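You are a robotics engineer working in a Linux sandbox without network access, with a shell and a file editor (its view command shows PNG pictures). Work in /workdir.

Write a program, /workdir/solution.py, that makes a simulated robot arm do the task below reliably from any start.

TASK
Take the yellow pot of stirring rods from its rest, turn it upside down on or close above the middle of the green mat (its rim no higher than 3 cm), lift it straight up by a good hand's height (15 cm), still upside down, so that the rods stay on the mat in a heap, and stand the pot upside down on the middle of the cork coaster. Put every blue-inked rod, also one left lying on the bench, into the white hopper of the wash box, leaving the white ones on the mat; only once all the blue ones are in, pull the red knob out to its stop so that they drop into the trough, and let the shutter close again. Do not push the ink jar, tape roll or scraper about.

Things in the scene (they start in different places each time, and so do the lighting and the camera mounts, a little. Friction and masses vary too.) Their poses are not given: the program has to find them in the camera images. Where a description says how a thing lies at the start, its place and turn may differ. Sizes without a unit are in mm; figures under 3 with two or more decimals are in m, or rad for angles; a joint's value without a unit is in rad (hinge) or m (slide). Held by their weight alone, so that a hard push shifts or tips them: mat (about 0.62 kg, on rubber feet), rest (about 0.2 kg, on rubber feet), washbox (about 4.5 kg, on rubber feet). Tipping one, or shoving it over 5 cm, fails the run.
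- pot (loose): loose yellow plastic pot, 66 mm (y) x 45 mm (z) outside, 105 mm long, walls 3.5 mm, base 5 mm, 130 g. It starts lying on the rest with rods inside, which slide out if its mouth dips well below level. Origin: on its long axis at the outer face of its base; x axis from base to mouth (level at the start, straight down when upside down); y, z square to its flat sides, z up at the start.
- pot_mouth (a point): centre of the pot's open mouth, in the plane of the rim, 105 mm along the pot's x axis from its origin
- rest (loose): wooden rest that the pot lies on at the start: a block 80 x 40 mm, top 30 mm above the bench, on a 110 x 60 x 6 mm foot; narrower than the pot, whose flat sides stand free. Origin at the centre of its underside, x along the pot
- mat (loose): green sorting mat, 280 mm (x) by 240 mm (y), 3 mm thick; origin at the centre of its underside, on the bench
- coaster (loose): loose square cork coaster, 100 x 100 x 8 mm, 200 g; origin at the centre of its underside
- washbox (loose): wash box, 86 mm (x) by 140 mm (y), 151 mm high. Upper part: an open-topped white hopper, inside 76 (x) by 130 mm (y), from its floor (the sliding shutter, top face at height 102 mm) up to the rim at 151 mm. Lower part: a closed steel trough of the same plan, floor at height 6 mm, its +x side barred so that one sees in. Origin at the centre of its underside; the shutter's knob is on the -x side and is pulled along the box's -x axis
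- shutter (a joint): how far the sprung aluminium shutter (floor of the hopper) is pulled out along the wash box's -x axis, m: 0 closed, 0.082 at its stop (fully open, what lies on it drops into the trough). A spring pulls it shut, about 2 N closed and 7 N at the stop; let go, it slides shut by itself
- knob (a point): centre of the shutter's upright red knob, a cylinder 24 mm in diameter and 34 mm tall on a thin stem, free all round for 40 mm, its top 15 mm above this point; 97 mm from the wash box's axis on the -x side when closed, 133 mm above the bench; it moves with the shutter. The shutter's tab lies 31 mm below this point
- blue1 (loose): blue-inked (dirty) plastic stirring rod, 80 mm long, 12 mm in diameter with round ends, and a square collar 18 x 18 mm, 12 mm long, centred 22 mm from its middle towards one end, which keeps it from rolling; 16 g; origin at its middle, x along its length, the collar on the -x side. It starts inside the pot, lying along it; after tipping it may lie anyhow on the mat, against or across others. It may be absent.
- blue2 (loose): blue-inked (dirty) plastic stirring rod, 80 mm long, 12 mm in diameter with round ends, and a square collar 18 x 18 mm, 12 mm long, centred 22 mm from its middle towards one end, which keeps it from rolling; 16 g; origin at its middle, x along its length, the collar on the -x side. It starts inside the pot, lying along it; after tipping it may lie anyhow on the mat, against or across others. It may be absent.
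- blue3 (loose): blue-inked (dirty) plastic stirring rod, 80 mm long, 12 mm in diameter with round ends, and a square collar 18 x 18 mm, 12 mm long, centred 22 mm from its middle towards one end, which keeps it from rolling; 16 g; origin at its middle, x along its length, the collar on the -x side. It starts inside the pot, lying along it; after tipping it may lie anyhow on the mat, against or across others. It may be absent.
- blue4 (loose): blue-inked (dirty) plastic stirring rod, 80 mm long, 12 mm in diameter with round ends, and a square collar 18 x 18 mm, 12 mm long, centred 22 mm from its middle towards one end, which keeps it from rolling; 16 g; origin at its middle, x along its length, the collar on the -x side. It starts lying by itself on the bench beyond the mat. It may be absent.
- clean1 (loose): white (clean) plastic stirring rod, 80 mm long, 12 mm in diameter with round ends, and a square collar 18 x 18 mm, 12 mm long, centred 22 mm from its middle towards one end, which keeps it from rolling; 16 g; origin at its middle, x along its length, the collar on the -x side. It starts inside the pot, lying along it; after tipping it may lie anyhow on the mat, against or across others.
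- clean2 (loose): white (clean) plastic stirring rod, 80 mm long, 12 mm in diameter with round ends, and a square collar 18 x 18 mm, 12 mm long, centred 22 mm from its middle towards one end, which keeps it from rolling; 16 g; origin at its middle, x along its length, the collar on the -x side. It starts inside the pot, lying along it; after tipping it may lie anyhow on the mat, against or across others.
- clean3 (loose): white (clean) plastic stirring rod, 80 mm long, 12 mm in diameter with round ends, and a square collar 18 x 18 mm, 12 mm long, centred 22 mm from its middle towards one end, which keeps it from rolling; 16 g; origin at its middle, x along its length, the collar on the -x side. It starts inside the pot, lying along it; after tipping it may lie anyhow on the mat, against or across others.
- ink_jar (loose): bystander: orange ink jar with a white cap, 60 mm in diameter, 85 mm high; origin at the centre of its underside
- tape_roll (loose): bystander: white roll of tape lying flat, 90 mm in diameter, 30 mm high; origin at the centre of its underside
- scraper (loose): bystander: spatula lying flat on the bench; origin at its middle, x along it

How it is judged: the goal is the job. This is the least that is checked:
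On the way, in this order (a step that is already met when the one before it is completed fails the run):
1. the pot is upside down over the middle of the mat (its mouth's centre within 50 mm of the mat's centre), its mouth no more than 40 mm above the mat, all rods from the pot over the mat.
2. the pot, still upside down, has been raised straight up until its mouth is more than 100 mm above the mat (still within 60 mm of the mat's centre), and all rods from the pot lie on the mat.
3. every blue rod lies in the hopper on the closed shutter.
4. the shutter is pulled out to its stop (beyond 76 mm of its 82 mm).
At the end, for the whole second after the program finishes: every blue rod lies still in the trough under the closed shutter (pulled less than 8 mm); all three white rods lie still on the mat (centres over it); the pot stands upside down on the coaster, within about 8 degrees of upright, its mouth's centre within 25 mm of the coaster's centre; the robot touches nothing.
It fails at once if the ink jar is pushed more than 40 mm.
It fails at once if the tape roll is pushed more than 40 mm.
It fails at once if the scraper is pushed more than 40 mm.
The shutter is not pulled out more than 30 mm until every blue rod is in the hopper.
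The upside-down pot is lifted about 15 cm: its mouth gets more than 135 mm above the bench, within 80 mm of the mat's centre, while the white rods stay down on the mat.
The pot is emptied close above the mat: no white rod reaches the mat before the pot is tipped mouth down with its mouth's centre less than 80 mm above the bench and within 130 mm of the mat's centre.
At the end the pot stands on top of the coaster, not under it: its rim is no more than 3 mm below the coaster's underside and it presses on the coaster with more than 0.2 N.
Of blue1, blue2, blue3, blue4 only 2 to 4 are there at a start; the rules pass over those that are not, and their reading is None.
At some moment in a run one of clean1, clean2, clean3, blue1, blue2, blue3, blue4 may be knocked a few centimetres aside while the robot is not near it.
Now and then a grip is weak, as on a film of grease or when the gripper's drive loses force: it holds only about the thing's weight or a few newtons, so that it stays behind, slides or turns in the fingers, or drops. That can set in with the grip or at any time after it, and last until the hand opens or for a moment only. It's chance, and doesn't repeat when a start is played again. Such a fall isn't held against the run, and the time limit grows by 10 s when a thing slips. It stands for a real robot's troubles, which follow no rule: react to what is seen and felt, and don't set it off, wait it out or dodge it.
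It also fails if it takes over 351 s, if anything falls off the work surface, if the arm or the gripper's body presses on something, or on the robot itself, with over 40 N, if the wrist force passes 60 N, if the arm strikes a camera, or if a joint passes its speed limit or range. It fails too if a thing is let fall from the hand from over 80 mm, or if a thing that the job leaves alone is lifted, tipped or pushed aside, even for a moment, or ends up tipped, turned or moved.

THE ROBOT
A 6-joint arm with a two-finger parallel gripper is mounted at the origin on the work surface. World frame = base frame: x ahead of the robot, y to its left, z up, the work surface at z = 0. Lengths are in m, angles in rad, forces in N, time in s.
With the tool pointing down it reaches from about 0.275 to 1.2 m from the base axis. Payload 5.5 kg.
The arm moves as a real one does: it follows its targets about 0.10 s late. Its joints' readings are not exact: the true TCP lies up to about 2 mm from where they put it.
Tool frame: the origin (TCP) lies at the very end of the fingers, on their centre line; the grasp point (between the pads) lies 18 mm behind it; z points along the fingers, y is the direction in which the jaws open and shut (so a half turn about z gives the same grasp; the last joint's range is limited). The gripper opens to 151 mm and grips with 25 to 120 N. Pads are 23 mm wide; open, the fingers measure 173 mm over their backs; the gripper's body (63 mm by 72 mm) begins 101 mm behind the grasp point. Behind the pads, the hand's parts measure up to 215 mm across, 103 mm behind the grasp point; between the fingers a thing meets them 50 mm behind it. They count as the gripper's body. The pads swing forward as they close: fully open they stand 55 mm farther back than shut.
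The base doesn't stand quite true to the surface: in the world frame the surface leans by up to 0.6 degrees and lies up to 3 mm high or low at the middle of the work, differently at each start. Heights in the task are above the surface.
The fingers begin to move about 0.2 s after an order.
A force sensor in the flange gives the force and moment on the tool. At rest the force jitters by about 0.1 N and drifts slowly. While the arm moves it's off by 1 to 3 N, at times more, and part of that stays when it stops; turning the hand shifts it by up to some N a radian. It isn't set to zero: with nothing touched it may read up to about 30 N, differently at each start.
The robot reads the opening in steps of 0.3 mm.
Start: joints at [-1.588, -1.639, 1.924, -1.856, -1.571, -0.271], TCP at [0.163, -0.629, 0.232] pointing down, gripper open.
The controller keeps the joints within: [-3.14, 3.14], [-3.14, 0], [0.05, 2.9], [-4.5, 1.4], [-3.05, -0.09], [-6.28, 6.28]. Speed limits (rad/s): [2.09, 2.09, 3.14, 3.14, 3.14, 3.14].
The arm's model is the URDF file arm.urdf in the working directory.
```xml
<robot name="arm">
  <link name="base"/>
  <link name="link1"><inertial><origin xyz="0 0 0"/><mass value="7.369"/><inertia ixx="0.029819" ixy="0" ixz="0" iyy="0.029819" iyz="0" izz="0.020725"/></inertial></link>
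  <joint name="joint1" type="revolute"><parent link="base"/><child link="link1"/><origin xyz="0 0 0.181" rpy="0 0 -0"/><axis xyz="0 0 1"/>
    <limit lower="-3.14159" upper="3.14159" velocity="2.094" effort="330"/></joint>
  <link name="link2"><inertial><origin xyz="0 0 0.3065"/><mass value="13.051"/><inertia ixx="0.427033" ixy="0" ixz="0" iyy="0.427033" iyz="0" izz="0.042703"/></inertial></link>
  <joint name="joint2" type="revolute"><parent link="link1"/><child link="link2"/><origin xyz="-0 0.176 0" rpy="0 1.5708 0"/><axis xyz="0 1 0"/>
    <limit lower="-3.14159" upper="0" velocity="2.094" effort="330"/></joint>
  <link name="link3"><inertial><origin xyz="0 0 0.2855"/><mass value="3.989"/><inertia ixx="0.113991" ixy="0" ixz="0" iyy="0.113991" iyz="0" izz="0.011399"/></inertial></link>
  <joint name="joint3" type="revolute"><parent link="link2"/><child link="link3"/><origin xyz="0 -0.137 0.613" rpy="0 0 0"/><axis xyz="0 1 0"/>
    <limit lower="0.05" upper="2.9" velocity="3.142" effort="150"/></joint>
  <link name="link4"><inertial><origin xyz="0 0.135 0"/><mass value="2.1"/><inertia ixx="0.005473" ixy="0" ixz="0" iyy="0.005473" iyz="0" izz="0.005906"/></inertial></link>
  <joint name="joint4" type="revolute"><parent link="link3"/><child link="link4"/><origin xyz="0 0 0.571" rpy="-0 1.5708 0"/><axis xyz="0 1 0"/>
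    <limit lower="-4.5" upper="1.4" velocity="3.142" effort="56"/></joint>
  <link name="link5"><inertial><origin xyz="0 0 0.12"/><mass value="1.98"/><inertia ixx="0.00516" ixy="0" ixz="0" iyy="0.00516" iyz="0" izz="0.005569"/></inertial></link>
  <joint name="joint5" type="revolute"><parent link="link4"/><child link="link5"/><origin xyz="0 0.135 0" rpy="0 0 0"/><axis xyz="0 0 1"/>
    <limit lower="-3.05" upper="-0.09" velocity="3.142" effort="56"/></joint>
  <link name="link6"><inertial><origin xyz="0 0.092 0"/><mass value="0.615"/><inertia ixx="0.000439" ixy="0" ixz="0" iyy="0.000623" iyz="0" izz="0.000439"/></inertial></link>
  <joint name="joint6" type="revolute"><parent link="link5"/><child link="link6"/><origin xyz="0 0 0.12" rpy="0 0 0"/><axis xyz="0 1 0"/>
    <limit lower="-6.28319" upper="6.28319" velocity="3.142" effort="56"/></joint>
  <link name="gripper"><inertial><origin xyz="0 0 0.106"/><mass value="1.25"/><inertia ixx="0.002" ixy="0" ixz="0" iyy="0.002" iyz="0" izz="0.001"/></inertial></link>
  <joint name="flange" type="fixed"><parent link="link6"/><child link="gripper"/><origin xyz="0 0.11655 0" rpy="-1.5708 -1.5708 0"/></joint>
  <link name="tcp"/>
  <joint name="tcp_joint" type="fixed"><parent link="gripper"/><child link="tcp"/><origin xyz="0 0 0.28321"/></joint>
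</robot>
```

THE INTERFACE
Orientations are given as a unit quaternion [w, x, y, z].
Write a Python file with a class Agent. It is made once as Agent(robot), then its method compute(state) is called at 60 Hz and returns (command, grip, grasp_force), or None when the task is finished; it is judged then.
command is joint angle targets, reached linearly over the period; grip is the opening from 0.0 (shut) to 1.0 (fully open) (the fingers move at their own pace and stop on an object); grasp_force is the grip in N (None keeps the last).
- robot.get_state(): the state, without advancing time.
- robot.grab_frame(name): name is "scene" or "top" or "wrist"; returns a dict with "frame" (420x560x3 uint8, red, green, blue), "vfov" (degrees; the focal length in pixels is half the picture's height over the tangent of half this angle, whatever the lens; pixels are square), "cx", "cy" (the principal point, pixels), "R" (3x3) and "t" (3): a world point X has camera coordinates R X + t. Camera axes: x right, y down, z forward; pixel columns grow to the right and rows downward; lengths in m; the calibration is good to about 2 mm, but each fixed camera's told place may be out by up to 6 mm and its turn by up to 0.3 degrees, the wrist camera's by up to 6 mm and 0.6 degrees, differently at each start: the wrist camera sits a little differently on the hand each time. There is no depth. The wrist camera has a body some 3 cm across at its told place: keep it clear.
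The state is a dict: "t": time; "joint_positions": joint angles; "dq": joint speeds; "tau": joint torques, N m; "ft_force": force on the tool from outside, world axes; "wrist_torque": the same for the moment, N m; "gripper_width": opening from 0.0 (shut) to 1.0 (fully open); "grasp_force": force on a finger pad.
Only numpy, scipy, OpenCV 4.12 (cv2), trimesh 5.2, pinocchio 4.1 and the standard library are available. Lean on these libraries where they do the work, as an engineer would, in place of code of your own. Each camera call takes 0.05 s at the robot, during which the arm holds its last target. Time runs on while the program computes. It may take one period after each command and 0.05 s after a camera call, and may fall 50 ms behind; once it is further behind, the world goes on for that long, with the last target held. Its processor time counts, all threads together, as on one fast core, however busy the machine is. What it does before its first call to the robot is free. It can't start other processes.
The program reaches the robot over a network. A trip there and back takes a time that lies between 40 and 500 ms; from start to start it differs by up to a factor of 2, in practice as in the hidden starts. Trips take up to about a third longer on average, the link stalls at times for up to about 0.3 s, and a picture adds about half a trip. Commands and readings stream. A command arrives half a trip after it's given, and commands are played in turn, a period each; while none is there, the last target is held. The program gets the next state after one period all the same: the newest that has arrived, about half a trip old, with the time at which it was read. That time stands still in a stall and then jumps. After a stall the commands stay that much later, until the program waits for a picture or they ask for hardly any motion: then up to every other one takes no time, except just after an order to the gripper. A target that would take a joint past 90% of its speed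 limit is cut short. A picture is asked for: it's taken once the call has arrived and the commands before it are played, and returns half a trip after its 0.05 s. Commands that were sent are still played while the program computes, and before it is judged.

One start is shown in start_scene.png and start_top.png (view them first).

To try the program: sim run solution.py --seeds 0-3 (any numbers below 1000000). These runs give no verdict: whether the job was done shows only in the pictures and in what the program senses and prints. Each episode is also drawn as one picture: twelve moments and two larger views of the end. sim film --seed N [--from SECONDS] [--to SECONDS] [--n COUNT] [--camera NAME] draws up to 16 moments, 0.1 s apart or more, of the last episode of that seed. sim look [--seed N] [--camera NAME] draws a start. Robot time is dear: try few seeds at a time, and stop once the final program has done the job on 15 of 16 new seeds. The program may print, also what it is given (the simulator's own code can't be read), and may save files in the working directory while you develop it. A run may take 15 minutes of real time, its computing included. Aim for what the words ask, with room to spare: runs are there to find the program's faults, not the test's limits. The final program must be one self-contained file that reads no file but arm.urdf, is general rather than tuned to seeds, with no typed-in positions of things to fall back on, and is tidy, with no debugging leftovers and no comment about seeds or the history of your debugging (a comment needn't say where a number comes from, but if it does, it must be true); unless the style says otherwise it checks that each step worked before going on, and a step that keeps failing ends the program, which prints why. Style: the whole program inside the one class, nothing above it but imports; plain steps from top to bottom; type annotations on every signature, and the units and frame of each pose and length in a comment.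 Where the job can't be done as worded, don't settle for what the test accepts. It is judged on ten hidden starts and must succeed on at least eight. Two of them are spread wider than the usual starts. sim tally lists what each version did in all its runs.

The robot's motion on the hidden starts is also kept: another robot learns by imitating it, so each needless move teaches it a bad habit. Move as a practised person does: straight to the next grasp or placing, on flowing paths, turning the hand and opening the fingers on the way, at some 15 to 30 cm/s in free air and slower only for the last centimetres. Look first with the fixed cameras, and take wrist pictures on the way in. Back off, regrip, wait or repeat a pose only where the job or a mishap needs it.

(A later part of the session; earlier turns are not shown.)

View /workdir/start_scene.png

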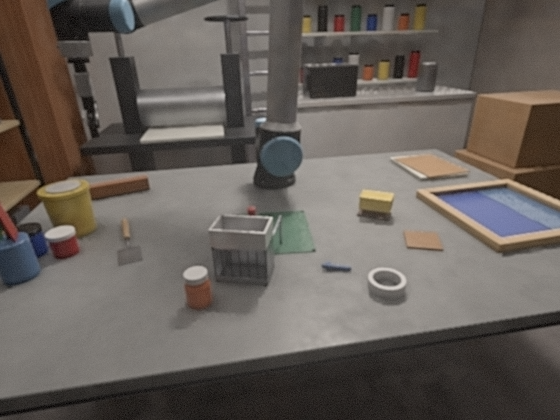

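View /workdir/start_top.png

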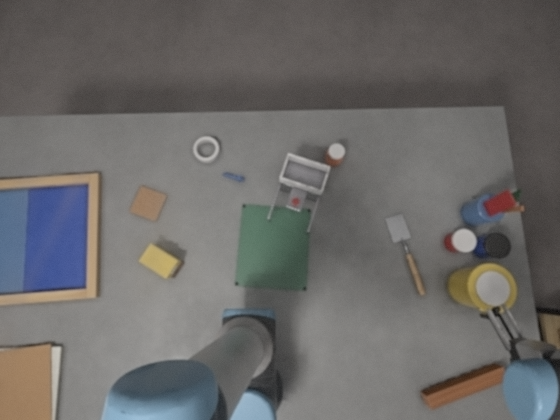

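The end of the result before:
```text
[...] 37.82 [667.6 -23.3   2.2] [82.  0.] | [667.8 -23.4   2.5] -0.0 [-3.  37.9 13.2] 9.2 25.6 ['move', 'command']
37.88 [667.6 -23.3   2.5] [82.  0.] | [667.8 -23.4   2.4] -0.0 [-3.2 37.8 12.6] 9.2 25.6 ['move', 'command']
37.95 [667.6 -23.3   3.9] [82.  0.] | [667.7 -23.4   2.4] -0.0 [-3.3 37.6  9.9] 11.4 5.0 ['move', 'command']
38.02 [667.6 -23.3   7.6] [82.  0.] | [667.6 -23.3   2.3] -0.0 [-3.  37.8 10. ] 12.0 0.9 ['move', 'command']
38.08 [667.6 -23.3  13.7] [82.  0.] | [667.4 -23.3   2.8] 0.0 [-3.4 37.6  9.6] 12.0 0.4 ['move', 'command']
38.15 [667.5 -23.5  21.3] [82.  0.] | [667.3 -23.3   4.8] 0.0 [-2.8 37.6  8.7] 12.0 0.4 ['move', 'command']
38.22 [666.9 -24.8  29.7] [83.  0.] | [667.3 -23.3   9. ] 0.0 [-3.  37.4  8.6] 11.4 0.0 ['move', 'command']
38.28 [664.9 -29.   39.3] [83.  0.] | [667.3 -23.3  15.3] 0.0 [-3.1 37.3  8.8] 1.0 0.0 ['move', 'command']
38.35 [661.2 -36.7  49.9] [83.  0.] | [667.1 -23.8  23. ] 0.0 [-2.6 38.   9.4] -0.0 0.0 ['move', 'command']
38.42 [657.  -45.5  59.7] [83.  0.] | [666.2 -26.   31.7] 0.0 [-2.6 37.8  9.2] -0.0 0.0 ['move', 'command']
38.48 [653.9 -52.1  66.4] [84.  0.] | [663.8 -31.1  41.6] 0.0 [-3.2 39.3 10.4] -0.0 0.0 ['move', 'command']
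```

```bash
cd /workdir; sim tally | tail -30; wc -l solution.py; grep -n "2\.25" solution.py; cat dev/p_main.py
```

```bash
cd /workdir; cat dev/p_pot.py dev/p_rods.py
```

```text
versions 1-12: 23 runs
version 13, dev/runD.py: 1 runs, on seeds 15; peak wrist force 14 N, highest fall 19 mm, largest shift of a thing to be left alone 0 mm
version 14, dev/runE.py: 1 runs, on seeds 16; peak wrist force 16 N, highest fall 70 mm, largest shift of a thing to be left alone 0 mm
version 15, dev/run.py: 4 runs, on seeds 17-20; peak wrist force 17 N, highest fall 60 mm, largest shift of a thing to be left alone 0 mm
version 16, solution.py: 12 runs, on seeds 100-111; peak wrist force 21 N, highest fall 66 mm, largest shift of a thing to be left alone 0 mm
version 17, dev/run.py: 1 runs, on seeds 111; peak wrist force 14 N, highest fall 59 mm, largest shift of a thing to be left alone 0 mm
version 18, solution.py: 4 runs, on seeds 200-203; peak wrist force 16 N, highest fall 57 mm, largest shift of a thing to be left alone 0 mm
version 19, dev/run.py: 2 runs, on seeds 200-201; peak wrist force 16 N, highest fall 55 mm, largest shift of a thing to be left alone 0 mm
version 20, dev/run.py: 1 runs, on seeds 203; peak wrist force 12 N, highest fall 11 mm, largest shift of a thing to be left alone 0 mm
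version 21, solution.py: 6 runs, on seeds 200-201,300-303; peak wrist force 33 N, highest fall 76 mm, largest shift of a thing to be left alone 0 mm
version 22, dev/run.py: 2 runs, on seeds 300,303; peak wrist force 36 N, highest fall 7 mm, largest shift of a thing to be left alone 0 mm
version 23, dev/run.py: 4 runs, on seeds 10,104,200,303; peak wrist force 29 N, highest fall 8 mm, largest shift of a thing to be left alone 0 mm
version 24, dev/run.py: 3 runs, on seeds 10,104,303; peak wrist force 23 N, highest fall 68 mm, largest shift of a thing to be left alone 0 mm
The program as it stands hasn't run.
1682 solution.py
468:        yield from self.creep(self.shifted(down, -0.012), 2.25, self.UP, 2.0)
    def __init__(self, robot: Any) -> None:
        cv2.setNumThreads(1)
        self.robot = robot
        self.model = pin.buildModelFromUrdf("arm.urdf")
        self.data = self.model.createData()
        self.tcp = self.model.getFrameId("tcp")
        self.state: dict[str, Any] = {}
        self.joints, self.pose = np.zeros(6), np.zeros(5)  # the last command, and its hand pose
        self.grip = self.FULL_OPENING  # m, the ordered opening
        self.held_width: float | None = None  # m, the opening on the thing being carried
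        self.load = np.zeros((0, 3))  # m, tool frame: points of the thing being carried
        self.lost_at = np.zeros(3)  # m, where a thing that has slipped was last held
        self.way_out: Agent.Legs = []  # how the hand leaves what it has just let go

        self.mount = np.eye(4)  # the wrist camera's told placement in the tool frame
        # Each camera's true placement in the frame of its told one.
        self.camera_error = {name: np.eye(4) for name in ("top", "scene", "wrist")}
        self.error_by_fingers = np.eye(4)  # the wrist camera's, as the fingers alone show it
        self.sightings: list[SimpleNamespace] = []  # of the mat's dots by the wrist camera
        self.overview = SimpleNamespace()  # the top camera's first view
        self.bench = np.zeros(3)  # the bench is the plane z = a x + b y + c
        self.places: dict[str, np.ndarray] = {}  # placements of things, by name

        self.pot_box = self.POT  # the pot's box, with y along the jaws
        self.pot_in_hand = np.eye(4)  # the pot's placement in the tool frame
        self.emptied = False  # the pot has been turned over and lifted off the rods
        self.heap_yaw = 0.0  # the direction in which the rods have slid out
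        self.rod_sites: list[SimpleNamespace] = []  # where rods are yet to be looked at
        self.empty_sites: list[SimpleNamespace] = []  # where the hand has looked in vain
        self.clutter = np.zeros((0, 3))  # m, white spots on the mat that fit no rod
        self.failed_grasps: list[np.ndarray] = []  # hand poses
        self.rod_in_hand = np.zeros((2, 3))  # m, tool frame: the ends of the rod being carried
        self.in_hopper = 0  # how many rods have gone there
        self.steps = self.job()

    def compute(self, state: dict[str, Any]) -> tuple[np.ndarray, float, float] | None:
        """Advance the job by one control period."""
        self.state = state
        try:
            next(self.steps)
        except StopIteration:
            return None
        except self.Failure as failure:
            self.report(f"stopped, because {failure}")
            return None
        return self.joints, self.grip / self.FULL_OPENING, self.GRIP_FORCE

    def job(self) -> Step:
        """The whole task, step by step."""
        self.survey()
        yield from self.measure_mat()
        yield from self.empty_pot_and_put_it_down()
        yield from self.put_blue_rods_in_hopper()
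        yield from self.work_shutter()
        self.report("done; the blue rods are in the trough and the pot stands on the coaster")

    def require(self, condition: Any, why: str) -> None:
        """End the program, saying why, unless the condition holds."""
        if not condition:
            raise self.Failure(why)

    def report(self, news: str) -> None:
        """Print something that has happened."""
        print(f"{self.state['t']:.1f} s: {news}.")

    # ------------------------------------------------------------------ where things are

    def survey(self) -> None:
        """Calibrate the wrist camera and find everything roughly, before moving."""
        self.joints = np.array(self.state["joint_positions"])
        tool = self.tool_at(self.joints)
        self.pose = np.r_[tool[:3, 3], self.yaw_of(-tool[:3, 0]), 0.0]
        self.calibrate_wrist_camera()
        self.overview = self.look("top")
        self.places["mat"] = self.find_flat_thing("mat", self.MAT, self.GREEN, 0.13)
        self.find_things_round_mat()

    def find_flat_thing(self, name: str, box: np.ndarray, colour: tuple[int, int],
                        least: float) -> np.ndarray:
        """The placement of a flat rectangular thing with at least some tint in the overview."""
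        view = self.overview
        patch = self.best_patch(view, colour, least, box[1, 2], 2 * box[1, :2], name)
        return self.fit(view, self.tint(view, colour), self.corners(box),
                        self.on_bench(patch.place, patch.yaw), self.FLAT, 4)[0]

    def find_things_round_mat(self) -> None:
        """Place the coaster, the pot on its rest, the wash box and the bystanders."""
        view = self.overview
        self.places["coaster"] = self.find_flat_thing("coaster", self.COASTER, self.CORK, 0.22)
        patch = self.best_patch(view, self.YELLOW, 0.2, 0.06, (0.125, 0.078), "pot")
        yaw = self.nearest_angle(patch.yaw, self.yaw_of(patch.place), np.pi)
        on_rest = self.placement([-self.POT[1, 0] / 2, 0, self.REST[1, 2] + self.POT[1, 2]])
        self.places["pot"], _ = self.fit(view, self.tint(view, self.YELLOW), self.corners(self.POT),
                                         self.on_bench(patch.place, yaw) @ on_rest, self.FLAT, 6)
        self.places["rest"] = self.places["pot"] @ np.linalg.inv(on_rest)
        self.places["box"] = self.find_wash_box(view)
        self.find_bystanders(view)

    def find_wash_box(self, view: SimpleNamespace) -> np.ndarray:
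        """The wash box's placement: a red knob with the hopper's white rim beside it."""
        knobs = [patch.place for patch in self.patches(view, self.RED, 0.22, self.KNOB[2] + 0.01)
                 if 0.012 < patch.size[0] < 0.05]
        self.require(knobs, "the red knob is not to be seen")
        loop = np.array([[-1, -1], [1, -1], [1, 1], [-1, 1], [-1, -1]])
        rims = [np.linspace(loop[:-1] * half, loop[1:] * half, 12, False).reshape(-1, 2)
                for half in self.HOPPER[1, :2] - 0.0025 + np.array([[0], [0.009], [-0.009]])]
        rims = np.dstack([rims, np.full((3, 48), self.HOPPER[1, 2])])  # on, outside and inside it
        tries = [self.on_bench(knob, yaw) @ self.placement([shift - self.KNOB[0], 0, 0]) for
                 knob, yaw, shift in product(knobs, np.radians(range(0, 360, 2)), (-3e-3, 0, 3e-3))]
        pixels = self.project(view, np.array([self.apply(box, rims) for box in tries]))
        white = self.sample(self.whiteness(view), pixels)
        ridge = np.clip(2 * white[:, 0] - white[:, 1] - white[:, 2], -0.3, 0.5).mean(1)
        self.require(ridge.max() > 0.15, "the hopper is not to be seen")
        return tries[ridge.argmax()]

    def find_bystanders(self, view: SimpleNamespace) -> None:
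        """Place the tape roll, a white ring, and the ink jar, a white disc above an orange side."""
        def ring(image: np.ndarray, height: float, radius: float) -> np.ndarray:
            """The image's mean on a ring of some height and radius (m) round each grid point."""
            plan = self.sample(image, self.project(view, grid + height * self.UP))
            kernel = (np.abs(offsets - radius) < 0.004).astype(np.float32)
            return cv2.filter2D(plan, -1, kernel / kernel.sum())

        steps = np.arange(-100, 101) * 0.005
        grid = self.grid(steps, steps, 0.0) + self.places["mat"][:3, 3]
        offsets = np.hypot(*np.meshgrid(steps[88:113], steps[88:113]))
        white, orange = self.whiteness(view), self.tint(view, self.ORANGE)
        tape = ring(white, 0.03, 0.038) - np.maximum(ring(white, 0.03, 0.02),
                                                     ring(white, 0.03, 0.054))
        jar = (ring(white, 0.085, 0.018) - ring(white, 0.085, 0.037)
               + 3 * np.minimum(ring(orange, 0.02, 0.025), 0.06))
        possible = np.all(np.abs(self.project(view, grid) - view.centre) < view.centre - 35, -1)
        possible &= np.hypot(grid[..., 0], grid[..., 1]) > self.ARM_ZONE
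        for name, score in (("tape", tape), ("jar", jar)):
            self.places[name] = self.on_bench(grid[possible][score[possible].argmax()])

    def measure_mat(self) -> Step:
        """Measure the mat on the way to the pot; that gives the bench and corrects the overview."""
        rough = self.places["mat"]
        yaw = self.nearest_angle(self.yaw_of(self.places["pot"][:3, 0]), self.pose[3])
        yaw = (2 * yaw + self.pose[3]) / 3
        pose = np.r_[rough[:3, 3] - 0.015 * self.heading(yaw) + 0.26 * self.UP, yaw, 0.0]
        yield from self.move([(pose, self.FAST)])
        view = yield from self.glance()
        self.places["mat"], share = self.fit(
            view, self.tint(view, self.GREEN), self.corners(self.MAT), rough,
            [0.01, 0.01, 0.002, 0.003, 0.003, 0.03], 20)
        self.require(share > 0.3, "the wrist camera does not see the mat")
        self.sight_mat_dots(view)
        error = self.placement(self.overview.camera[:3, :3].T @ (self.places["mat"] - rough)[:3, 3])
        self.camera_error["top"], self.overview.camera = error, self.overview.camera @ error
        self.find_things_round_mat()
        self.rod_sites = self.blue_patches(self.overview)

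    def sight_mat_dots(self, view: SimpleNamespace) -> None:
        """Add the mat's corner dots in a wrist view to those seen before, and adjust to all."""
        if view.camera[2, 2] > -0.7:  # seen from so low, a dot runs into the mat's edge
            return
        count = len(self.sightings)
        for dot in self.MAT_DOT * np.array([[1, 1, 1], [1, -1, 1], [-1, 1, 1], [-1, -1, 1]]):
            rim = self.project(view, self.apply(self.places["mat"], dot + self.circle(0.0055, 0)))
            low, high = np.int32(rim.min(0)) - 7, np.int32(rim.max(0)) + 9
            window = np.s_[low[1]:high[1], low[0]:high[0]]
            if low.min() < 0 or np.any(high > view.hidden.shape[::-1]) or view.hidden[window].any():
                continue
            value = view.hsv[window][..., 2]
            dark = np.uint8(value < np.percentile(value, [4, 50]).mean())
            _, _, stats, centres = cv2.connectedComponentsWithStats(dark)
            for (_, _, width, height, area), centre in zip(stats[1:], centres[1:]):
                if (0.7 < area / cv2.contourArea(np.float32(rim)) < 1.5
                        and np.abs([width, height] - np.ptp(rim, axis=0)).max() < 3):
                    self.sightings.append(SimpleNamespace(
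                        told=view.told, focal=view.focal, centre=view.centre, dot=dot,
                        pixel=centre + low))
        if len(self.sightings) > count:
            self.adjust_mat_and_camera()
            view.camera = view.told @ self.camera_error["wrist"]

    def adjust_mat_and_camera(self) -> None:
        """Fit the mat, and so the bench, and the wrist camera's mount to all dots seen so far."""
        def unpacked(values: np.ndarray) -> tuple[np.ndarray, np.ndarray]:
            """The mat's placement and the camera's error."""
            mat_shift, mat_turn, mount_shift, mount_turn = (values * spread).reshape(4, 3)
            mount = pivot @ self.placement(mount_shift, mount_turn) @ np.linalg.inv(pivot)
            return level @ self.placement(mat_shift, mat_turn), self.error_by_fingers @ mount

        def costs(values: np.ndarray) -> np.ndarray:
            """How far the dots are off, with outliers damped, and how far the values are."""
            mat, error = unpacked(values)
            for seen in self.sightings:
                seen.camera = seen.told @ error
            off = np.ravel([self.project(seen, self.apply(mat, seen.dot)) - seen.pixel
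                            for seen in self.sightings]) / 0.25
            return np.r_[off / (1 + off ** 2 / 4) ** 0.25, values]

        mat = self.places["mat"]
        level = self.placement(mat[:3, 3], [0, 0, self.yaw_of(mat[:3, 0])])
        pivot = self.placement([0, 0.02, 0.18])  # m, camera frame: between the open fingertips
        spread = np.repeat([0.01, 0.007, 0.0004, 0.003], 3)  # m and rad, of the mat and the mount
        mat, self.camera_error["wrist"] = unpacked(
            least_squares(costs, np.zeros(12), method="lm", ftol=1e-3).x)
        slope = -mat[:2, 2] / mat[2, 2]
        self.places["mat"], self.bench = mat, np.r_[slope, mat[2, 3] - slope @ mat[:2, 3]]
        for name in ("coaster", "rest", "box", "jar", "tape"):
            self.places[name][2, 3] = self.bench_height(self.places[name][:3, 3])
```

```text
    # ------------------------------------------------------------------ the pot

    def empty_pot_and_put_it_down(self) -> Step:
        """Take the pot, empty it on the mat and stand it on the coaster; retake it if it slips."""
        for _ in range(2 * self.MOST_TRIES):
            try:
                if self.held_width is None:
                    yield from self.take_pot()
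                if not self.emptied:
                    yield from self.turn_pot_over()
                if self.emptied:
                    yield from self.stand_pot_on_coaster()
                    return
                self.report("the pot has turned in the fingers; turning it over again")
            except self.Slip:
                self.report("the pot is not where it should be; looking for it")
                yield from self.find_lost_pot()
        raise self.Failure("the pot keeps slipping")

    def take_pot(self) -> Step:
        """Come in from behind the pot's base, measure the pot from near, and grip it."""
        width = 2 * self.pot_box[1, 1]
        for _ in range(2):
            yield from self.travel(self.shifted(self.pot_grasp(), 0.06, 0.05), width + 0.032)
            view = yield from self.glance()
            self.lost_at = self.apply(self.places["pot"], self.pot_box.mean(0))
            pot, share = self.fit_pot(view, self.places["pot"], [8, 8, 2], [0.01, 0.01, 0.05], 24)
            if share < 0.5:
                raise self.Slip
            self.places["pot"] = pot
            if self.base_shows(view):
                break
            self.require(pot[2, 0] > -0.8, "the pot stands with its mouth up")
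            self.places["pot"] = pot @ self.placement([self.POT[1, 0], 0, 0], [0, 0, np.pi])
        else:
            raise self.Failure("neither end of the pot looks like its base")
        grasp = self.pot_grasp()
        yield from self.move([(self.shifted(grasp, back=0.03), 0.2), (grasp, 0.1)])
        yield from self.take_hold(width - 0.005, width + 0.005)
        self.hold_pot(self.hand_placement(self.pose), pot)

    def pot_grasp(self) -> np.ndarray:
        """The hand pose that grips the pot's sides.

        A lying pot is taken at its centre of mass and from a little behind, so that the hand stays
        above the bench when the pot is upside down; one that already stands so is taken from above.
        """
        pot = self.places["pot"]
        yaw = self.hand_yaw(self.yaw_of(pot[:3, 1]) - np.pi / 2, pot[:3, 3], 0.3, 2 * np.pi)
        dip = np.arcsin(-pot[2, 0])
        point = np.array([0.047, 0, self.pot_box[1, 2] - 0.0185])  # m, pot frame
        lean = self.POT_LEAN - dip
        if dip > 1.0:
            point, lean = np.array([0.025, 0, 0]), 0.0
        return self.hand_pose(self.pads(2 * self.pot_box[1, 1]), self.apply(pot, point), yaw, lean)

    def fit_pot(self, view: SimpleNamespace, guess: np.ndarray, shifts: Sequence[float],
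                turns: Sequence[float], reach: int) -> tuple[np.ndarray, float]:
        """Fit the pot's outline; `shifts` (mm) and `turns` (rad) are the doubt in its own frame."""
        return self.fit(view, self.tint(view, self.YELLOW), self.corners(self.pot_box), guess,
                        np.r_[np.divide(shifts, 1000), turns], reach)

    def base_shows(self, view: SimpleNamespace) -> bool:
        """Whether the pot's end at its origin is closed: a pale label in a yellow face."""
        grid = np.roll(self.grid(np.linspace(-1, 1, 7), np.linspace(-1, 1, 7), 0.0), 1, -1)
        label, face = (self.project(view, self.apply(self.places["pot"], points))
                       for points in (grid * 0.006, grid[::6, ::6] * (self.pot_box[1] - 0.005)))
        yellow, value = self.tint(view, self.YELLOW), self.sample(view.hsv[..., 2], label)
        level = np.median(self.sample(yellow, face))
        return bool(level > 0.15 and self.sample(yellow, label).max() < 0.6 * level
                    and np.ptp(value) < 0.4 * value.max())

    def turn_pot_over(self) -> Step:
        """Carry the pot level to the mat, turn it over low down, and lift it straight up.

        The upper lip may meet rods that lie two deep, so its last centimetre is felt. If it does,
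        the rim comes down behind them and slides back low, pushing the top ones ahead.
        """
        yaw = self.heap_yaw = self.best_yaw(self.pouring_poses, self.pouring_cost)
        lifted = self.shifted(self.pose, 0.045)
        over = self.shifted(self.pouring_poses(yaw)[0], 0.025)
        carry = self.route(lifted, over, self.held_width, ignore=["pot", "rest"])
        yield from self.move([(lifted, 0.15), *carry])
        yield from self.measure_pot_in_hand()
        if not self.grip_is_firm():
            yield from self.set_pot_down()
        clear = np.arccos((self.HEAP_HEIGHT - self.RIM_HEIGHT) / (2 * self.pot_box[1, 2]))
        yield from self.move([(pose, 0.15) for pose in self.pouring_poses(yaw, clear)], 0.3)
        down = self.pouring_pose(yaw, np.pi / 2)
        if (yield from self.creep(down, 1.2, self.UP, 4.5)):
            for back in (0.02, 0.04):
                behind = down - np.r_[back * self.heading(yaw), 0, 0]
                high = self.shifted(behind, self.HEAP_HEIGHT - self.RIM_HEIGHT)
                yield from self.move([(high, 0.06)], 0.25)
                if not (yield from self.creep(behind, 1.3, self.UP, 4.5)):
                    break
            else:
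                self.report("the rods keep the rim more than 3 cm above the mat")
            yield from self.move([(np.r_[down[:2], self.pose[2:]], 0.04)], 0.25)
        yield from self.move([(self.shifted(self.pose, self.LIFT), 0.2)])
        yield from self.measure_pot_in_hand()
        self.emptied = self.level_lean() - self.pose[4] > np.radians(75)

    def pouring_pose(self, yaw: float, dip: float) -> np.ndarray:
        """The hand pose with the pot's lower lip just above the mat and its mouth dipped by `dip`.

        The level pot is over the mat's middle. Its lip is a little short of that while the rods
        slide out ahead of it, and then draws back so that the upper lip comes down behind them.
        """
        lip = self.pot_box[1] * [1, 0, -1]
        short = np.interp(dip, np.radians([0, 36, 55, 73]), [-0.025, 0.013, 0.018, 0.05])
        place = self.apply(self.places["mat"], (self.MAT[1, 2] + self.RIM_HEIGHT) * self.UP)
        return self.pot_pose(lip, place - short * self.heading(yaw), yaw, dip)

    def pouring_poses(self, yaw: float, last: float = np.pi / 2) -> list[np.ndarray]:
        """Hand poses that turn the pot from its present dip to the dip `last`."""
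        first = np.clip(self.level_lean() - self.pose[4], 0, last)
        return [self.pouring_pose(yaw, dip) for dip in np.linspace(first, last, 13)]

    def pouring_cost(self, yaw: float) -> float:
        """Prefer little turning, and much mat ahead of the mouth for the rods to slide on."""
        ahead = np.abs(self.heading(yaw) @ self.places["mat"][:3, :2]) + 1e-6
        return self.turning_cost(yaw) + 25 * max(0.15 - np.min(self.MAT[1, :2] / ahead), 0)

    def turning_cost(self, yaw: float) -> float:
        """Prefer little turning."""
        return abs(yaw - self.pose[3])

    def best_yaw(self, poses_at: Callable[[float], list[np.ndarray]],
                 cost_of: Callable[[float], float]) -> float:
        """The cheapest yaw at which the arm can take a series of hand poses with room to spare."""
        best, lowest = None, np.inf
        yaws = self.pose[3] + np.radians(range(-150, 151, 10))
        for cost, yaw in sorted((cost_of(yaw), yaw) for yaw in yaws):
            if cost >= lowest:
                break
            poses = poses_at(yaw)
            path = self.reach(poses)
            if path is not None:
                gap = min(self.clearance(pose, self.held_width, joints, ["pot"])
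                          for pose, joints in zip(poses[::2], path[::2]))
                cost += 100 * max(0.025 - gap, 0)
                if gap > 0.005 and cost < lowest:
                    best, lowest = yaw, cost
        self.require(best is not None, "there is no room for the hand with the pot")
        return best

    def stand_pot_on_coaster(self) -> Step:
        """Lower the upside-down pot until the coaster is felt, let go, and see that it stands."""
        yaw = self.best_yaw(self.coaster_poses, self.turning_cost)
        over = self.coaster_poses(yaw)[0]
        start = self.shifted(self.pose, max(over[2] - self.pose[2], 0))
        carry = self.route(start, over, self.held_width, ignore=["pot"])
        yield from self.move([(start, 0.2), *carry])
        yield from self.measure_pot_in_hand()
        _, near, down, away = self.coaster_poses(yaw)
        yield from self.move([(self.shifted(down, 0.015), 0.12), (near, 0.06)], 0.3)
        yield from self.creep(self.shifted(down, -0.012), 2.25, self.UP, 2.0)
        pot = self.hand_placement(self.pose) @ self.pot_in_hand
        self.lost_at = pot[:3, 3]
        yield from self.open_fingers(self.held_width + 0.03)
        yield from self.move([(away, 0.2)])
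        view = yield from self.glance()
        pot, _ = self.fit_pot(view, pot, [2, 5, 5], [0.03] * 3, 16)
        mouth = self.local("coaster", self.apply(pot, self.pot_box[1] * [1, 0, 0]))
        if self.pot_overlap(view, pot) < 0.6 or pot[2, 0] > -0.99 or np.hypot(*mouth[:2]) > 0.018:
            raise self.Slip
        self.places["pot"] = pot

    def coaster_poses(self, yaw: float) -> list[np.ndarray]:
        """Hand poses that stand the pot on the coaster: over it, near it, down, and away again."""
        middle = self.apply(self.places["coaster"], self.COASTER[1] * self.UP)
        down = self.pot_pose(self.pot_box[1] * [1, 0, 0], middle, yaw, np.pi / 2)
        return [self.shifted(down, up, back)
                for up, back in ((0.04, 0), (0.003, 0), (0, 0), (0.045, 0.06))]

    def hold_pot(self, tool: np.ndarray, pot: np.ndarray) -> None:
        """Note how the pot sits in the hand, given the placements of both."""
        self.pot_in_hand = np.linalg.inv(tool) @ pot
        self.load = self.apply(self.pot_in_hand, self.corners(self.pot_box))

    def level_lean(self) -> float:
        """The hand's lean at which the pot in it is level."""
        return float(np.arctan2(self.pot_in_hand[2, 0], -self.pot_in_hand[0, 0]))

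    def pot_pose(self, point: np.ndarray, place: np.ndarray, yaw: float, dip: float) -> np.ndarray:
        """The hand pose that puts `point` (m, pot frame) at `place`, the mouth dipped by `dip`."""
        lean = self.level_lean() - dip
        return self.hand_pose(self.apply(self.pot_in_hand, point), place, yaw, lean)

    def measure_pot_in_hand(self) -> Step:
        """Find how the pot sits in the fingers; set it down if it has turned too far in them."""
        view = yield from self.glance()
        self.sight_mat_dots(view)
        pot = self.find_pot_in_hand(view)
        if pot is not None:
            self.hold_pot(view.tool, pot)
        if pot is None or self.level_lean() < self.POT_LEAN / 2:
            yield from self.set_pot_down()

    def find_pot_in_hand(self, view: SimpleNamespace) -> np.ndarray | None:
        """The held pot's placement: where it was if its edges are there, else slid or turned."""
        pads, fits, before = self.pads(self.held_width), [], self.apply(view.tool, self.load)
        for turn, slid in product((0, 0.25, -0.25, 0.5, -0.5, 0.8, -0.8), (0, 0.013, 0.026, 0.04)):
            turned = self.placement(pads, [0, turn, 0]) @ self.placement(-pads) @ self.pot_in_hand
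            guess = self.placement(-slid * self.UP) @ view.tool @ turned
            pot, share = self.fit_pot(view, guess, [4, 3, 4], [0.01, 0.08, 0.01], 16)
            moved = np.linalg.norm(self.apply(pot, self.corners(self.pot_box)) - before, axis=1)
            overlap = self.pot_overlap(view, pot) * (share > 0.5)
            if overlap > (0.75 if moved.max() < 0.007 else 0.95):
                return pot
            fits.append((pot, overlap))
        pot, overlap = max(fits, key=itemgetter(1))
        return pot if overlap > 0.85 else None

    def pot_overlap(self, view: SimpleNamespace, pot: np.ndarray) -> float:
        """How well (0 to 1) the pot at some placement covers the yellow that is seen there."""
        expected = self.silhouette(view, [self.apply(pot, self.corners(self.pot_box))])
        if (view.camera - pot)[:3, 3] @ pot[:3, 0] < 0:
            label = self.pot_box * [0, 0.45, 0.45]
            expected[self.silhouette(view, [self.apply(pot, self.corners(label))]) > 0] = 0
        yellow = self.tint(view, self.YELLOW) > 0.12
        known = (view.hidden == 0) & (yellow | (view.hsv[..., 2] < 240))  # glare bleaches it
        expected, yellow = (expected > 0) & known, yellow & known
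        _, parts = cv2.connectedComponents(np.uint8(yellow))
        yellow &= np.isin(parts, parts[expected])
        return np.sum(yellow & expected) / max(np.sum(yellow | expected), 1)

    def set_pot_down(self) -> Step:
        """Lower a pot that is badly held until it touches something, and raise Slip."""
        lowest = self.apply(self.hand_placement(self.pose), self.load)[:, 2].min()
        floor = self.floor_height(self.pose[:3])
        near = self.shifted(self.pose, min(floor + 0.05 - lowest, 0))
        down = self.shifted(self.pose, floor - max(lowest, self.pose[2] - 0.045))
        yield from self.move([(near, 0.15)])
        yield from self.creep(down, max(near[2] - down[2], 0) / 0.012, self.UP, 3.0)
        self.lost_at = self.pose[:3]
        raise self.Slip

    def find_lost_pot(self) -> Step:
        """Let go, rise, and find on which of its faces the pot has come to lie."""
        yield from self.open_fingers(max(self.opening(), 2 * self.pot_box[1, 1]) + 0.03)
        yaw, clear = self.pose[3], self.shifted(self.pose, 0.04, 0.05)
        risen = self.shifted(clear, max(0.2 - clear[2], 0))
        over = np.r_[self.lost_at[:2] + 0.03 * self.heading(yaw)[:2], 0.24, yaw, 0.0]
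        yield from self.move([(clear, 0.15), (risen, self.FAST), (over, self.FAST)])
        view = yield from self.glance()
        patch = self.best_patch(view, self.YELLOW, 0.2, 0.045, (0.115, 0.075), "pot")
        # The ways to lie or stand: its box, its dip, its middle's height (m), and a turn.
        lying = [(box, 0.0, under + box[1, 2], turn) for box in (self.POT, self.POT[:, [0, 2, 1]])
                 for under in (0.002, self.REST[1, 2]) for turn in (0.0, 0.3, -0.3)]
        standing = [(self.POT, np.pi / 2, 0.056, turn) for turn in np.radians(range(0, 180, 30))]
        yellow, fits = self.tint(view, self.YELLOW), []
        for box, dip, height, turn in lying + standing:
            middle = self.unproject(view, self.project(view, patch.place[None]), height)[0]
            along = self.nearest_angle(patch.yaw + turn, yaw, np.pi)
            guess = self.placement(middle, [0, 0, along]) @ self.placement([0, 0, 0], [0, dip, 0])
            pot, share = self.fit(view, yellow, self.corners(box) - box.mean(0), guess,
< truncated lines 259-357 >
...se = np.r_[place + offset, yaw, 0.0]
        while self.clearance(pose, self.ROD_OPENING) < 0.018:
            pose = self.shifted(pose, 0.015)
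        return pose

    def inspect(self, site: SimpleNamespace) -> Step:
        """Come in over a site and give the rods there, seen from two places if they are crowded."""
        yaw, place = self.hand_yaw(site.yaw, site.place, 1.0), site.place
        side = 1 if (self.pose[:3] - place) @ self.heading(yaw + np.pi / 2) > 0 else -1
        beside, views = self.viewing_pose(place, yaw, side * 0.1, 0.11), []
        if site.crowded:
            yield from self.travel(beside, self.ROD_OPENING)
            views.append((yield from self.glance()))
            blue = self.spots(views[0], self.tint(views[0], self.BLUE) > 0.25) - place
            blue = blue[np.linalg.norm(blue, axis=1) < 0.1]
            if len(blue):
                place = place + np.median(blue @ self.heading(yaw)) * self.heading(yaw)
        yield from self.travel(self.viewing_pose(place, yaw, 0.0, 0.07), self.ROD_OPENING)
        views.append((yield from self.glance()))
        self.sight_mat_dots(views[-1])
        views[0].camera = views[0].told @ self.camera_error["wrist"]
        rods = self.find_rods(views, place)
        gaps = [self.gap_between(rod, rods) for rod in rods if rod.colour == "blue" and rod.near]
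        if not site.crowded and gaps and max(gaps) < 0.025:
            yield from self.travel(beside, self.ROD_OPENING)
            rods = self.find_rods([(yield from self.glance()), *views], place)
        return rods

    def grasps_on(self, rod: SimpleNamespace, rods: Rods,
                  clutter: np.ndarray) -> list[SimpleNamespace]:
        """The ways to grip a rod from above, clear of other rods and of `clutter` points (m).

        The fingers come straight down on its sides or on its two ends where there is room.
        Otherwise they come down beyond one end and slide along it, pushing its neighbours away.
        A raised rod may hide another, so the fingertips then stay above its underside.
        """
        def lowest_tip(place: np.ndarray, yaw: float, half_span: float, margin: float) -> float:
            """World z (m) to which fingertips that reach `half_span` (m) aside can come down."""
            axes = np.c_[self.heading(yaw), self.heading(yaw + np.pi / 2)]
            beyond = np.abs((centres - place) @ axes) - [self.PAD_WIDTH / 2, half_span]
            apart = np.linalg.norm(np.maximum(beyond, 0), axis=1)
            under = apart < radii + margin
            tops = centres[under, 2] + np.sqrt((radii[under] + margin) ** 2 - apart[under] ** 2)
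            return np.max(tops, initial=rod.floor + 0.0025)

        def deepest(along: float, otherwise: float) -> float:
            """How far (m) the fingertips may go below the axis, `along` (m) from the middle."""
            span = self.rod_points(rod.ends, along + self.PAD_WIDTH * np.array([-0.5, 0.5]))
            return 0.0045 if span[:, 2].max() > rod.floor + 0.015 else otherwise

        def add(cost: float, place: np.ndarray, yaw: float, tip: float, width: float, play: float,
                margin: float, entry: np.ndarray | None = None, lean: float = 0.0) -> None:
            """Note a grasp at `place` on the rod's axis, with the fingertips down to `tip` (m)."""
            yaw = self.hand_yaw(yaw, place, 0.2)
            pads = np.array([0, 0, tip - place[2] - self.setback(width)])
            pose = self.hand_pose(pads, place, yaw, lean)
            failures = sum(np.hypot(*(old - pose)[:2]) < 0.006 for old in self.failed_grasps)
            raised = place[2] > rod.floor + 0.015
            cost += 0.5 * abs(yaw - self.pose[3]) + 3 * failures + 4 * covered + doubt
            cost += 3 * (raised and width > 0.012)  # a collar beneath could be gripped with it
            entry = pose if entry is None else np.r_[entry[:2], pose[2:]]
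            grasps.append(SimpleNamespace(
                rod=rod, pose=pose, entry=entry, width=width, opening=width + play,
                margin=min(margin, play / 2), raised=raised, above=above, cost=cost))

        balls = [self.rod_balls(other.ends) for other in rods if other is not rod]
        centres = np.vstack([clutter] + [centres for centres, _ in balls])
        radii = np.concatenate([np.full(len(clutter), 0.005)] + [radii for _, radii in balls])
        axis = self.rod_balls(rod.ends)[0]
        apart = cdist(centres[:, :2], axis[:, :2])
        covered = np.any((apart < 0.008) & (centres[:, 2:] > axis[:, 2] + 0.005))
        above = max([axis[:, 2].max() + 0.01, *(centres[:, 2] + radii)[apart.min(1) < 0.06]])
        doubt = 5 * max(1.1 - rod.score, 0)
        yaw, grasps = self.yaw_of(rod.ends[1] - rod.ends[0]), []
        collar = 0.018 if rod.ends[0, 2] < rod.floor + 0.0105 else 0.022  # it may lie on an edge

        stations = np.array([-41, -33, -26, -19, -12, -2, 5, 13, 21, 29, 36]) / 1000
        for along, place in zip(stations, self.rod_points(rod.ends, stations)):
            width = collar if -0.04 < along < -0.004 else 0.012
            for turn, spare, margin in product((0, 0.25, -0.25), (0.012, 0.007, 0.004),
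                                               (0.004, 0.0015)):
                play = spare + 0.027 * abs(turn)
                tip = lowest_tip(place, yaw + turn, (width + play) / 2 + 0.011, margin)
                depth = min(place[2] - tip, deepest(along, 0.012))
                if depth > 0.0028:
                    cost = (50 * abs(along + 0.002) + 4 * abs(turn) + 200 * max(0.005 - depth, 0)
                            + 0.006 / min(margin, spare / 2))
                    add(cost, place, yaw + turn, place[2] - depth, width, play, margin)

        middle = self.rod_points(rod.ends, [0])[0]
        tip = lowest_tip(middle, yaw + np.pi / 2, 0.057, 0.002)
        tip = max(tip, rod.ends[:, 2].min() - deepest(0.0, 0.012))
        if tip < rod.ends[:, 2].min() - 0.003 and np.ptp(rod.ends[:, 2]) < 0.008:
            for lean in (0, 0.25, -0.25):  # the hand can lean away from a wall beside the rod
                add(8 + 4 * abs(lean), middle, yaw + np.pi / 2, tip + 0.004 * abs(lean), 0.08,
                    0.012, 0.002, lean=lean)

        near_ends = ((-0.028, collar), (0.024, 0.012))  # m: along the rod, and its width there
        for (along, width), far in product(near_ends, (0.057, 0.068, 0.08)):
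            place, entry = self.rod_points(rod.ends, [along, np.sign(along) * far])
            tip = lowest_tip(entry, yaw, width / 2 + 0.014, 0.003)
            tip = max(tip, place[2] - deepest(along, 0.006))
            if lowest_tip(place, yaw, 0.0, 0.0) <= tip < place[2] - 0.0028:
                add(8 + 20 * along + 40 * far, place, yaw, tip, width, 0.006, 0.003, entry)
        return grasps

    def choose_grasp(self, wanted: Rods, rods: Rods) -> SimpleNamespace | None:
        """A grasp clear of the clutter or, as that may be mere glare, one felt down through it."""
        grasp = self.plan_grasp(wanted, rods, self.clutter)
        if grasp is None:
            grasp = self.plan_grasp(wanted, rods, np.zeros((0, 3)))
            if grasp is not None:
                grasp.margin = 0.0
        return grasp

    def plan_grasp(self, wanted: Rods, rods: Rods, clutter: np.ndarray) -> SimpleNamespace | None:
        """The cheapest grasp on one of the wanted rods for which the hand has room."""
        grasps = [grasp for rod in wanted if rod.score > 0
                  for grasp in self.grasps_on(rod, rods, clutter)]
        best, lowest = None, np.inf
        for grasp in sorted(grasps, key=attrgetter("cost")):
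            if grasp.cost >= lowest:
                break
            poses = (grasp.pose, grasp.entry, self.shifted(grasp.entry, 0.03))
            gap = min(self.clearance(pose, grasp.opening) for pose in poses)
            cost = grasp.cost + 1000 * max(0.012 - gap, 0)
            if gap > 0.002 and cost < lowest and self.reach(poses):
                best, lowest = grasp, cost
        return best

    def loosen(self, rod: SimpleNamespace, rods: Rods) -> Step:
        """Push a rod that cannot be gripped, and what lies in the way, with the shut fingers."""
        taken = np.vstack([self.clutter] + [self.rod_balls(other.ends)[0] for other in rods])
        middle, pushes, costs = rod.ends.mean(0), [], []
        inward, yaws = self.places["mat"][:3, 3] - middle, np.radians(range(0, 360, 20))
        for end, yaw, run_up in product(rod.ends, yaws, (0.03, 0.05, 0.07)):
            way, hand_yaw = self.heading(yaw), self.hand_yaw(yaw, end, 0.3, np.pi / 2)
            start, stop = (np.r_[(end + far * way)[:2], rod.floor + 0.005, hand_yaw, 0.0]
                           for far in (-run_up, 0.005))
            poses = (self.shifted(start, 0.05), start, stop)
            if (cdist([start[:2]], taken[:, :2]).min() > 0.027
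                    and min(self.clearance(pose, 0.0) for pose in poses) > 0.004
                    and self.distance_to_things(end + 0.045 * way) > 0.01):
                pushes.append((start, stop, way, run_up))
                costs.append(run_up - 0.3 * inward @ way + 0.5 * abs(way @ (end - middle)))
        self.require(pushes, "a rod lies where the fingers cannot get at it")
        self.report("no blue rod here can be gripped; pushing one free")
        start, stop, way, run_up = pushes[int(np.argmin(costs))]
        over, low = self.shifted(start, 0.045), self.shifted(start, 0.012)
        yield from self.travel(over, 0.0, [(low, 0.08)])
        if not (yield from self.creep(start, 0.8, self.UP, 3.0)):
            yield from self.creep(stop, run_up / 0.018, -way, 5.0)
        self.way_out = [(self.shifted(self.pose, 0.05), 0.15)]

    def pick_up(self, grasp: SimpleNamespace) -> Step:
        """Bring the fingers round a rod and grip it; raise Slip if they do not get just that rod.

        Among other rods the last part of the way down is felt.
        """
        self.grip, self.lost_at, down = grasp.opening, grasp.pose[:3], grasp.entry
        over = np.r_[down[:2], grasp.above + 0.004, down[3:]]
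        legs = self.route(self.pose, self.shifted(over, 0.012), grasp.opening, 0.008)
        if grasp.margin >= 0.003 and down[2] < grasp.rod.floor + 0.004:
            yield from self.move([*legs, (over, 0.1), (down, 0.06)], 0.3)
        else:
            feel = self.shifted(down, 0.005) if grasp.margin >= 0.003 else over
            yield from self.move([*legs, (over, 0.1), (feel, 0.06)], 0.3)
            yield from self.creep(down, (feel - down)[2] / 0.015, self.UP, 3.0)
            if self.pose[2] > down[2] + 0.004:
                raise self.Slip
        if grasp.entry is not grasp.pose:
            yield from self.move([(np.r_[grasp.pose[:2], self.pose[2:]], 0.04)], 0.2)
        by_its_sides = grasp.width < 0.03
        if by_its_sides:
            no_collar = grasp.raised and grasp.width < 0.015  # it might be another rod's
            yield from self.take_hold(0.006, 0.0135 if no_collar else 0.0205)
        else:  # wide jaws swing forward as they close, so they must not close far on nothing
            yield from self.take_hold(0.071, 0.085, 0.066)
        self.rod_in_hand = self.apply(np.linalg.inv(self.hand_placement(self.pose)), grasp.rod.ends)
        if by_its_sides:
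            self.rod_in_hand[:, 1] = 0.0  # the pads bring it into line
        self.load = self.rod_balls(self.rod_in_hand)[0]

    def measure_rod_in_hand(self, view: SimpleNamespace) -> None:
        """If the blue rod has swung down between the pads, count that as part of the load too."""
        pads = np.array([0.0, 0.0, self.load[np.abs(self.load[:, 0]).argmin(), 2]])
        swings = np.radians(range(0, 91, 10)) * -np.sign(self.load[:, 0].mean())
        rods = np.array([self.apply(self.placement(pads, [0, swing, 0]), self.rod_in_hand - pads)
                         for swing in swings])
        view.layers = np.dstack([view.rgb, self.rod_colours(view)["blue"]])
        scores = self.rod_match(view, self.apply(view.tool, rods)) - 0.25 * np.abs(swings)
        self.load = np.vstack([self.load, self.rod_balls(rods[scores.argmax()])[0]])

    def rod_pose(self, place: np.ndarray, yaw: float) -> np.ndarray:
        """The hand pose at `yaw` with the rod's middle over `place` (m) and nothing lower."""
        lowest = max(self.load[:, 2].max() + 0.007, -self.setback(self.held_width))
        return self.hand_pose(np.r_[self.load[:, :2].mean(0), lowest], place, yaw, 0.0)

    def hopper_pose(self, height: float, spare: float) -> np.ndarray:
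        """The hand pose with the rod along the hopper, `height` (m) up; see also `hand_yaw`."""
        by_its_ends, box = self.held_width > 0.03, self.places["box"]
        place = self.apply(box, np.array([0.007 * (-1) ** self.in_hopper, 0.0, height]))
        yaw = self.hand_yaw(self.yaw_of(box[:3, 0 if by_its_ends else 1]), place, spare)
        return self.rod_pose(place, yaw)

    def drop_in_hopper(self, grasp: SimpleNamespace) -> Step:
        """Lift the rod clear of the heap, carry it over the hopper and let it go inside."""
        lifted = self.shifted(self.pose, grasp.above - grasp.rod.floor + 0.015)
        over = self.hopper_pose(self.HOPPER[1, 2] + 0.03, 0.6)
        yield from self.move([(lifted, 0.12), *self.route(lifted, over, self.held_width)])
        view = yield from self.glance()
        self.measure_wash_box(view)
        self.measure_rod_in_hand(view)
        height = self.SHUTTER_TOP + (0.018, 0.03, 0.045)[min(self.in_hopper, 2)]
        yield from self.move([(self.hopper_pose(height, 0.0), 0.15)], 0.3)
        self.in_hopper += 1
        yield from self.open_fingers(self.held_width + 0.01)
        self.way_out = [(np.r_[self.pose[:2], over[2], self.pose[3:]], 0.2)]

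    def lay_on_mat(self, grasp: SimpleNamespace, others: Rods) -> Step:
        """Put a white rod that has strayed down on the nearest free part of the mat."""
        grid = self.grid(np.linspace(-0.07, 0.07, 8), np.linspace(-0.07, 0.07, 8), 0.007)
        places = self.apply(self.places["mat"], grid.reshape(-1, 3))
        poses, costs = [self.rod_pose(place, self.pose[3]) for place in places], []
        for pose in poses:
            laid = SimpleNamespace(ends=self.apply(self.hand_placement(pose), self.rod_in_hand))
            room = min(self.gap_between(laid, others), self.clearance(pose, grasp.opening) + 0.02)
            costs.append(np.linalg.norm((pose - self.pose)[:2]) - 20 * min(room, 0.045))
        down = poses[int(np.argmin(costs))]
        lifted, over = self.shifted(self.pose, 0.045), self.shifted(down, 0.045)
        yield from self.move([(lifted, 0.12), *self.route(lifted, over, self.held_width),
                              (self.shifted(down, 0.012), 0.08)])
        yield from self.creep(down, 0.8, self.UP, 3.0)
        yield from self.open_fingers(self.held_width + 0.01)
        self.way_out = [(over, 0.2)]
```

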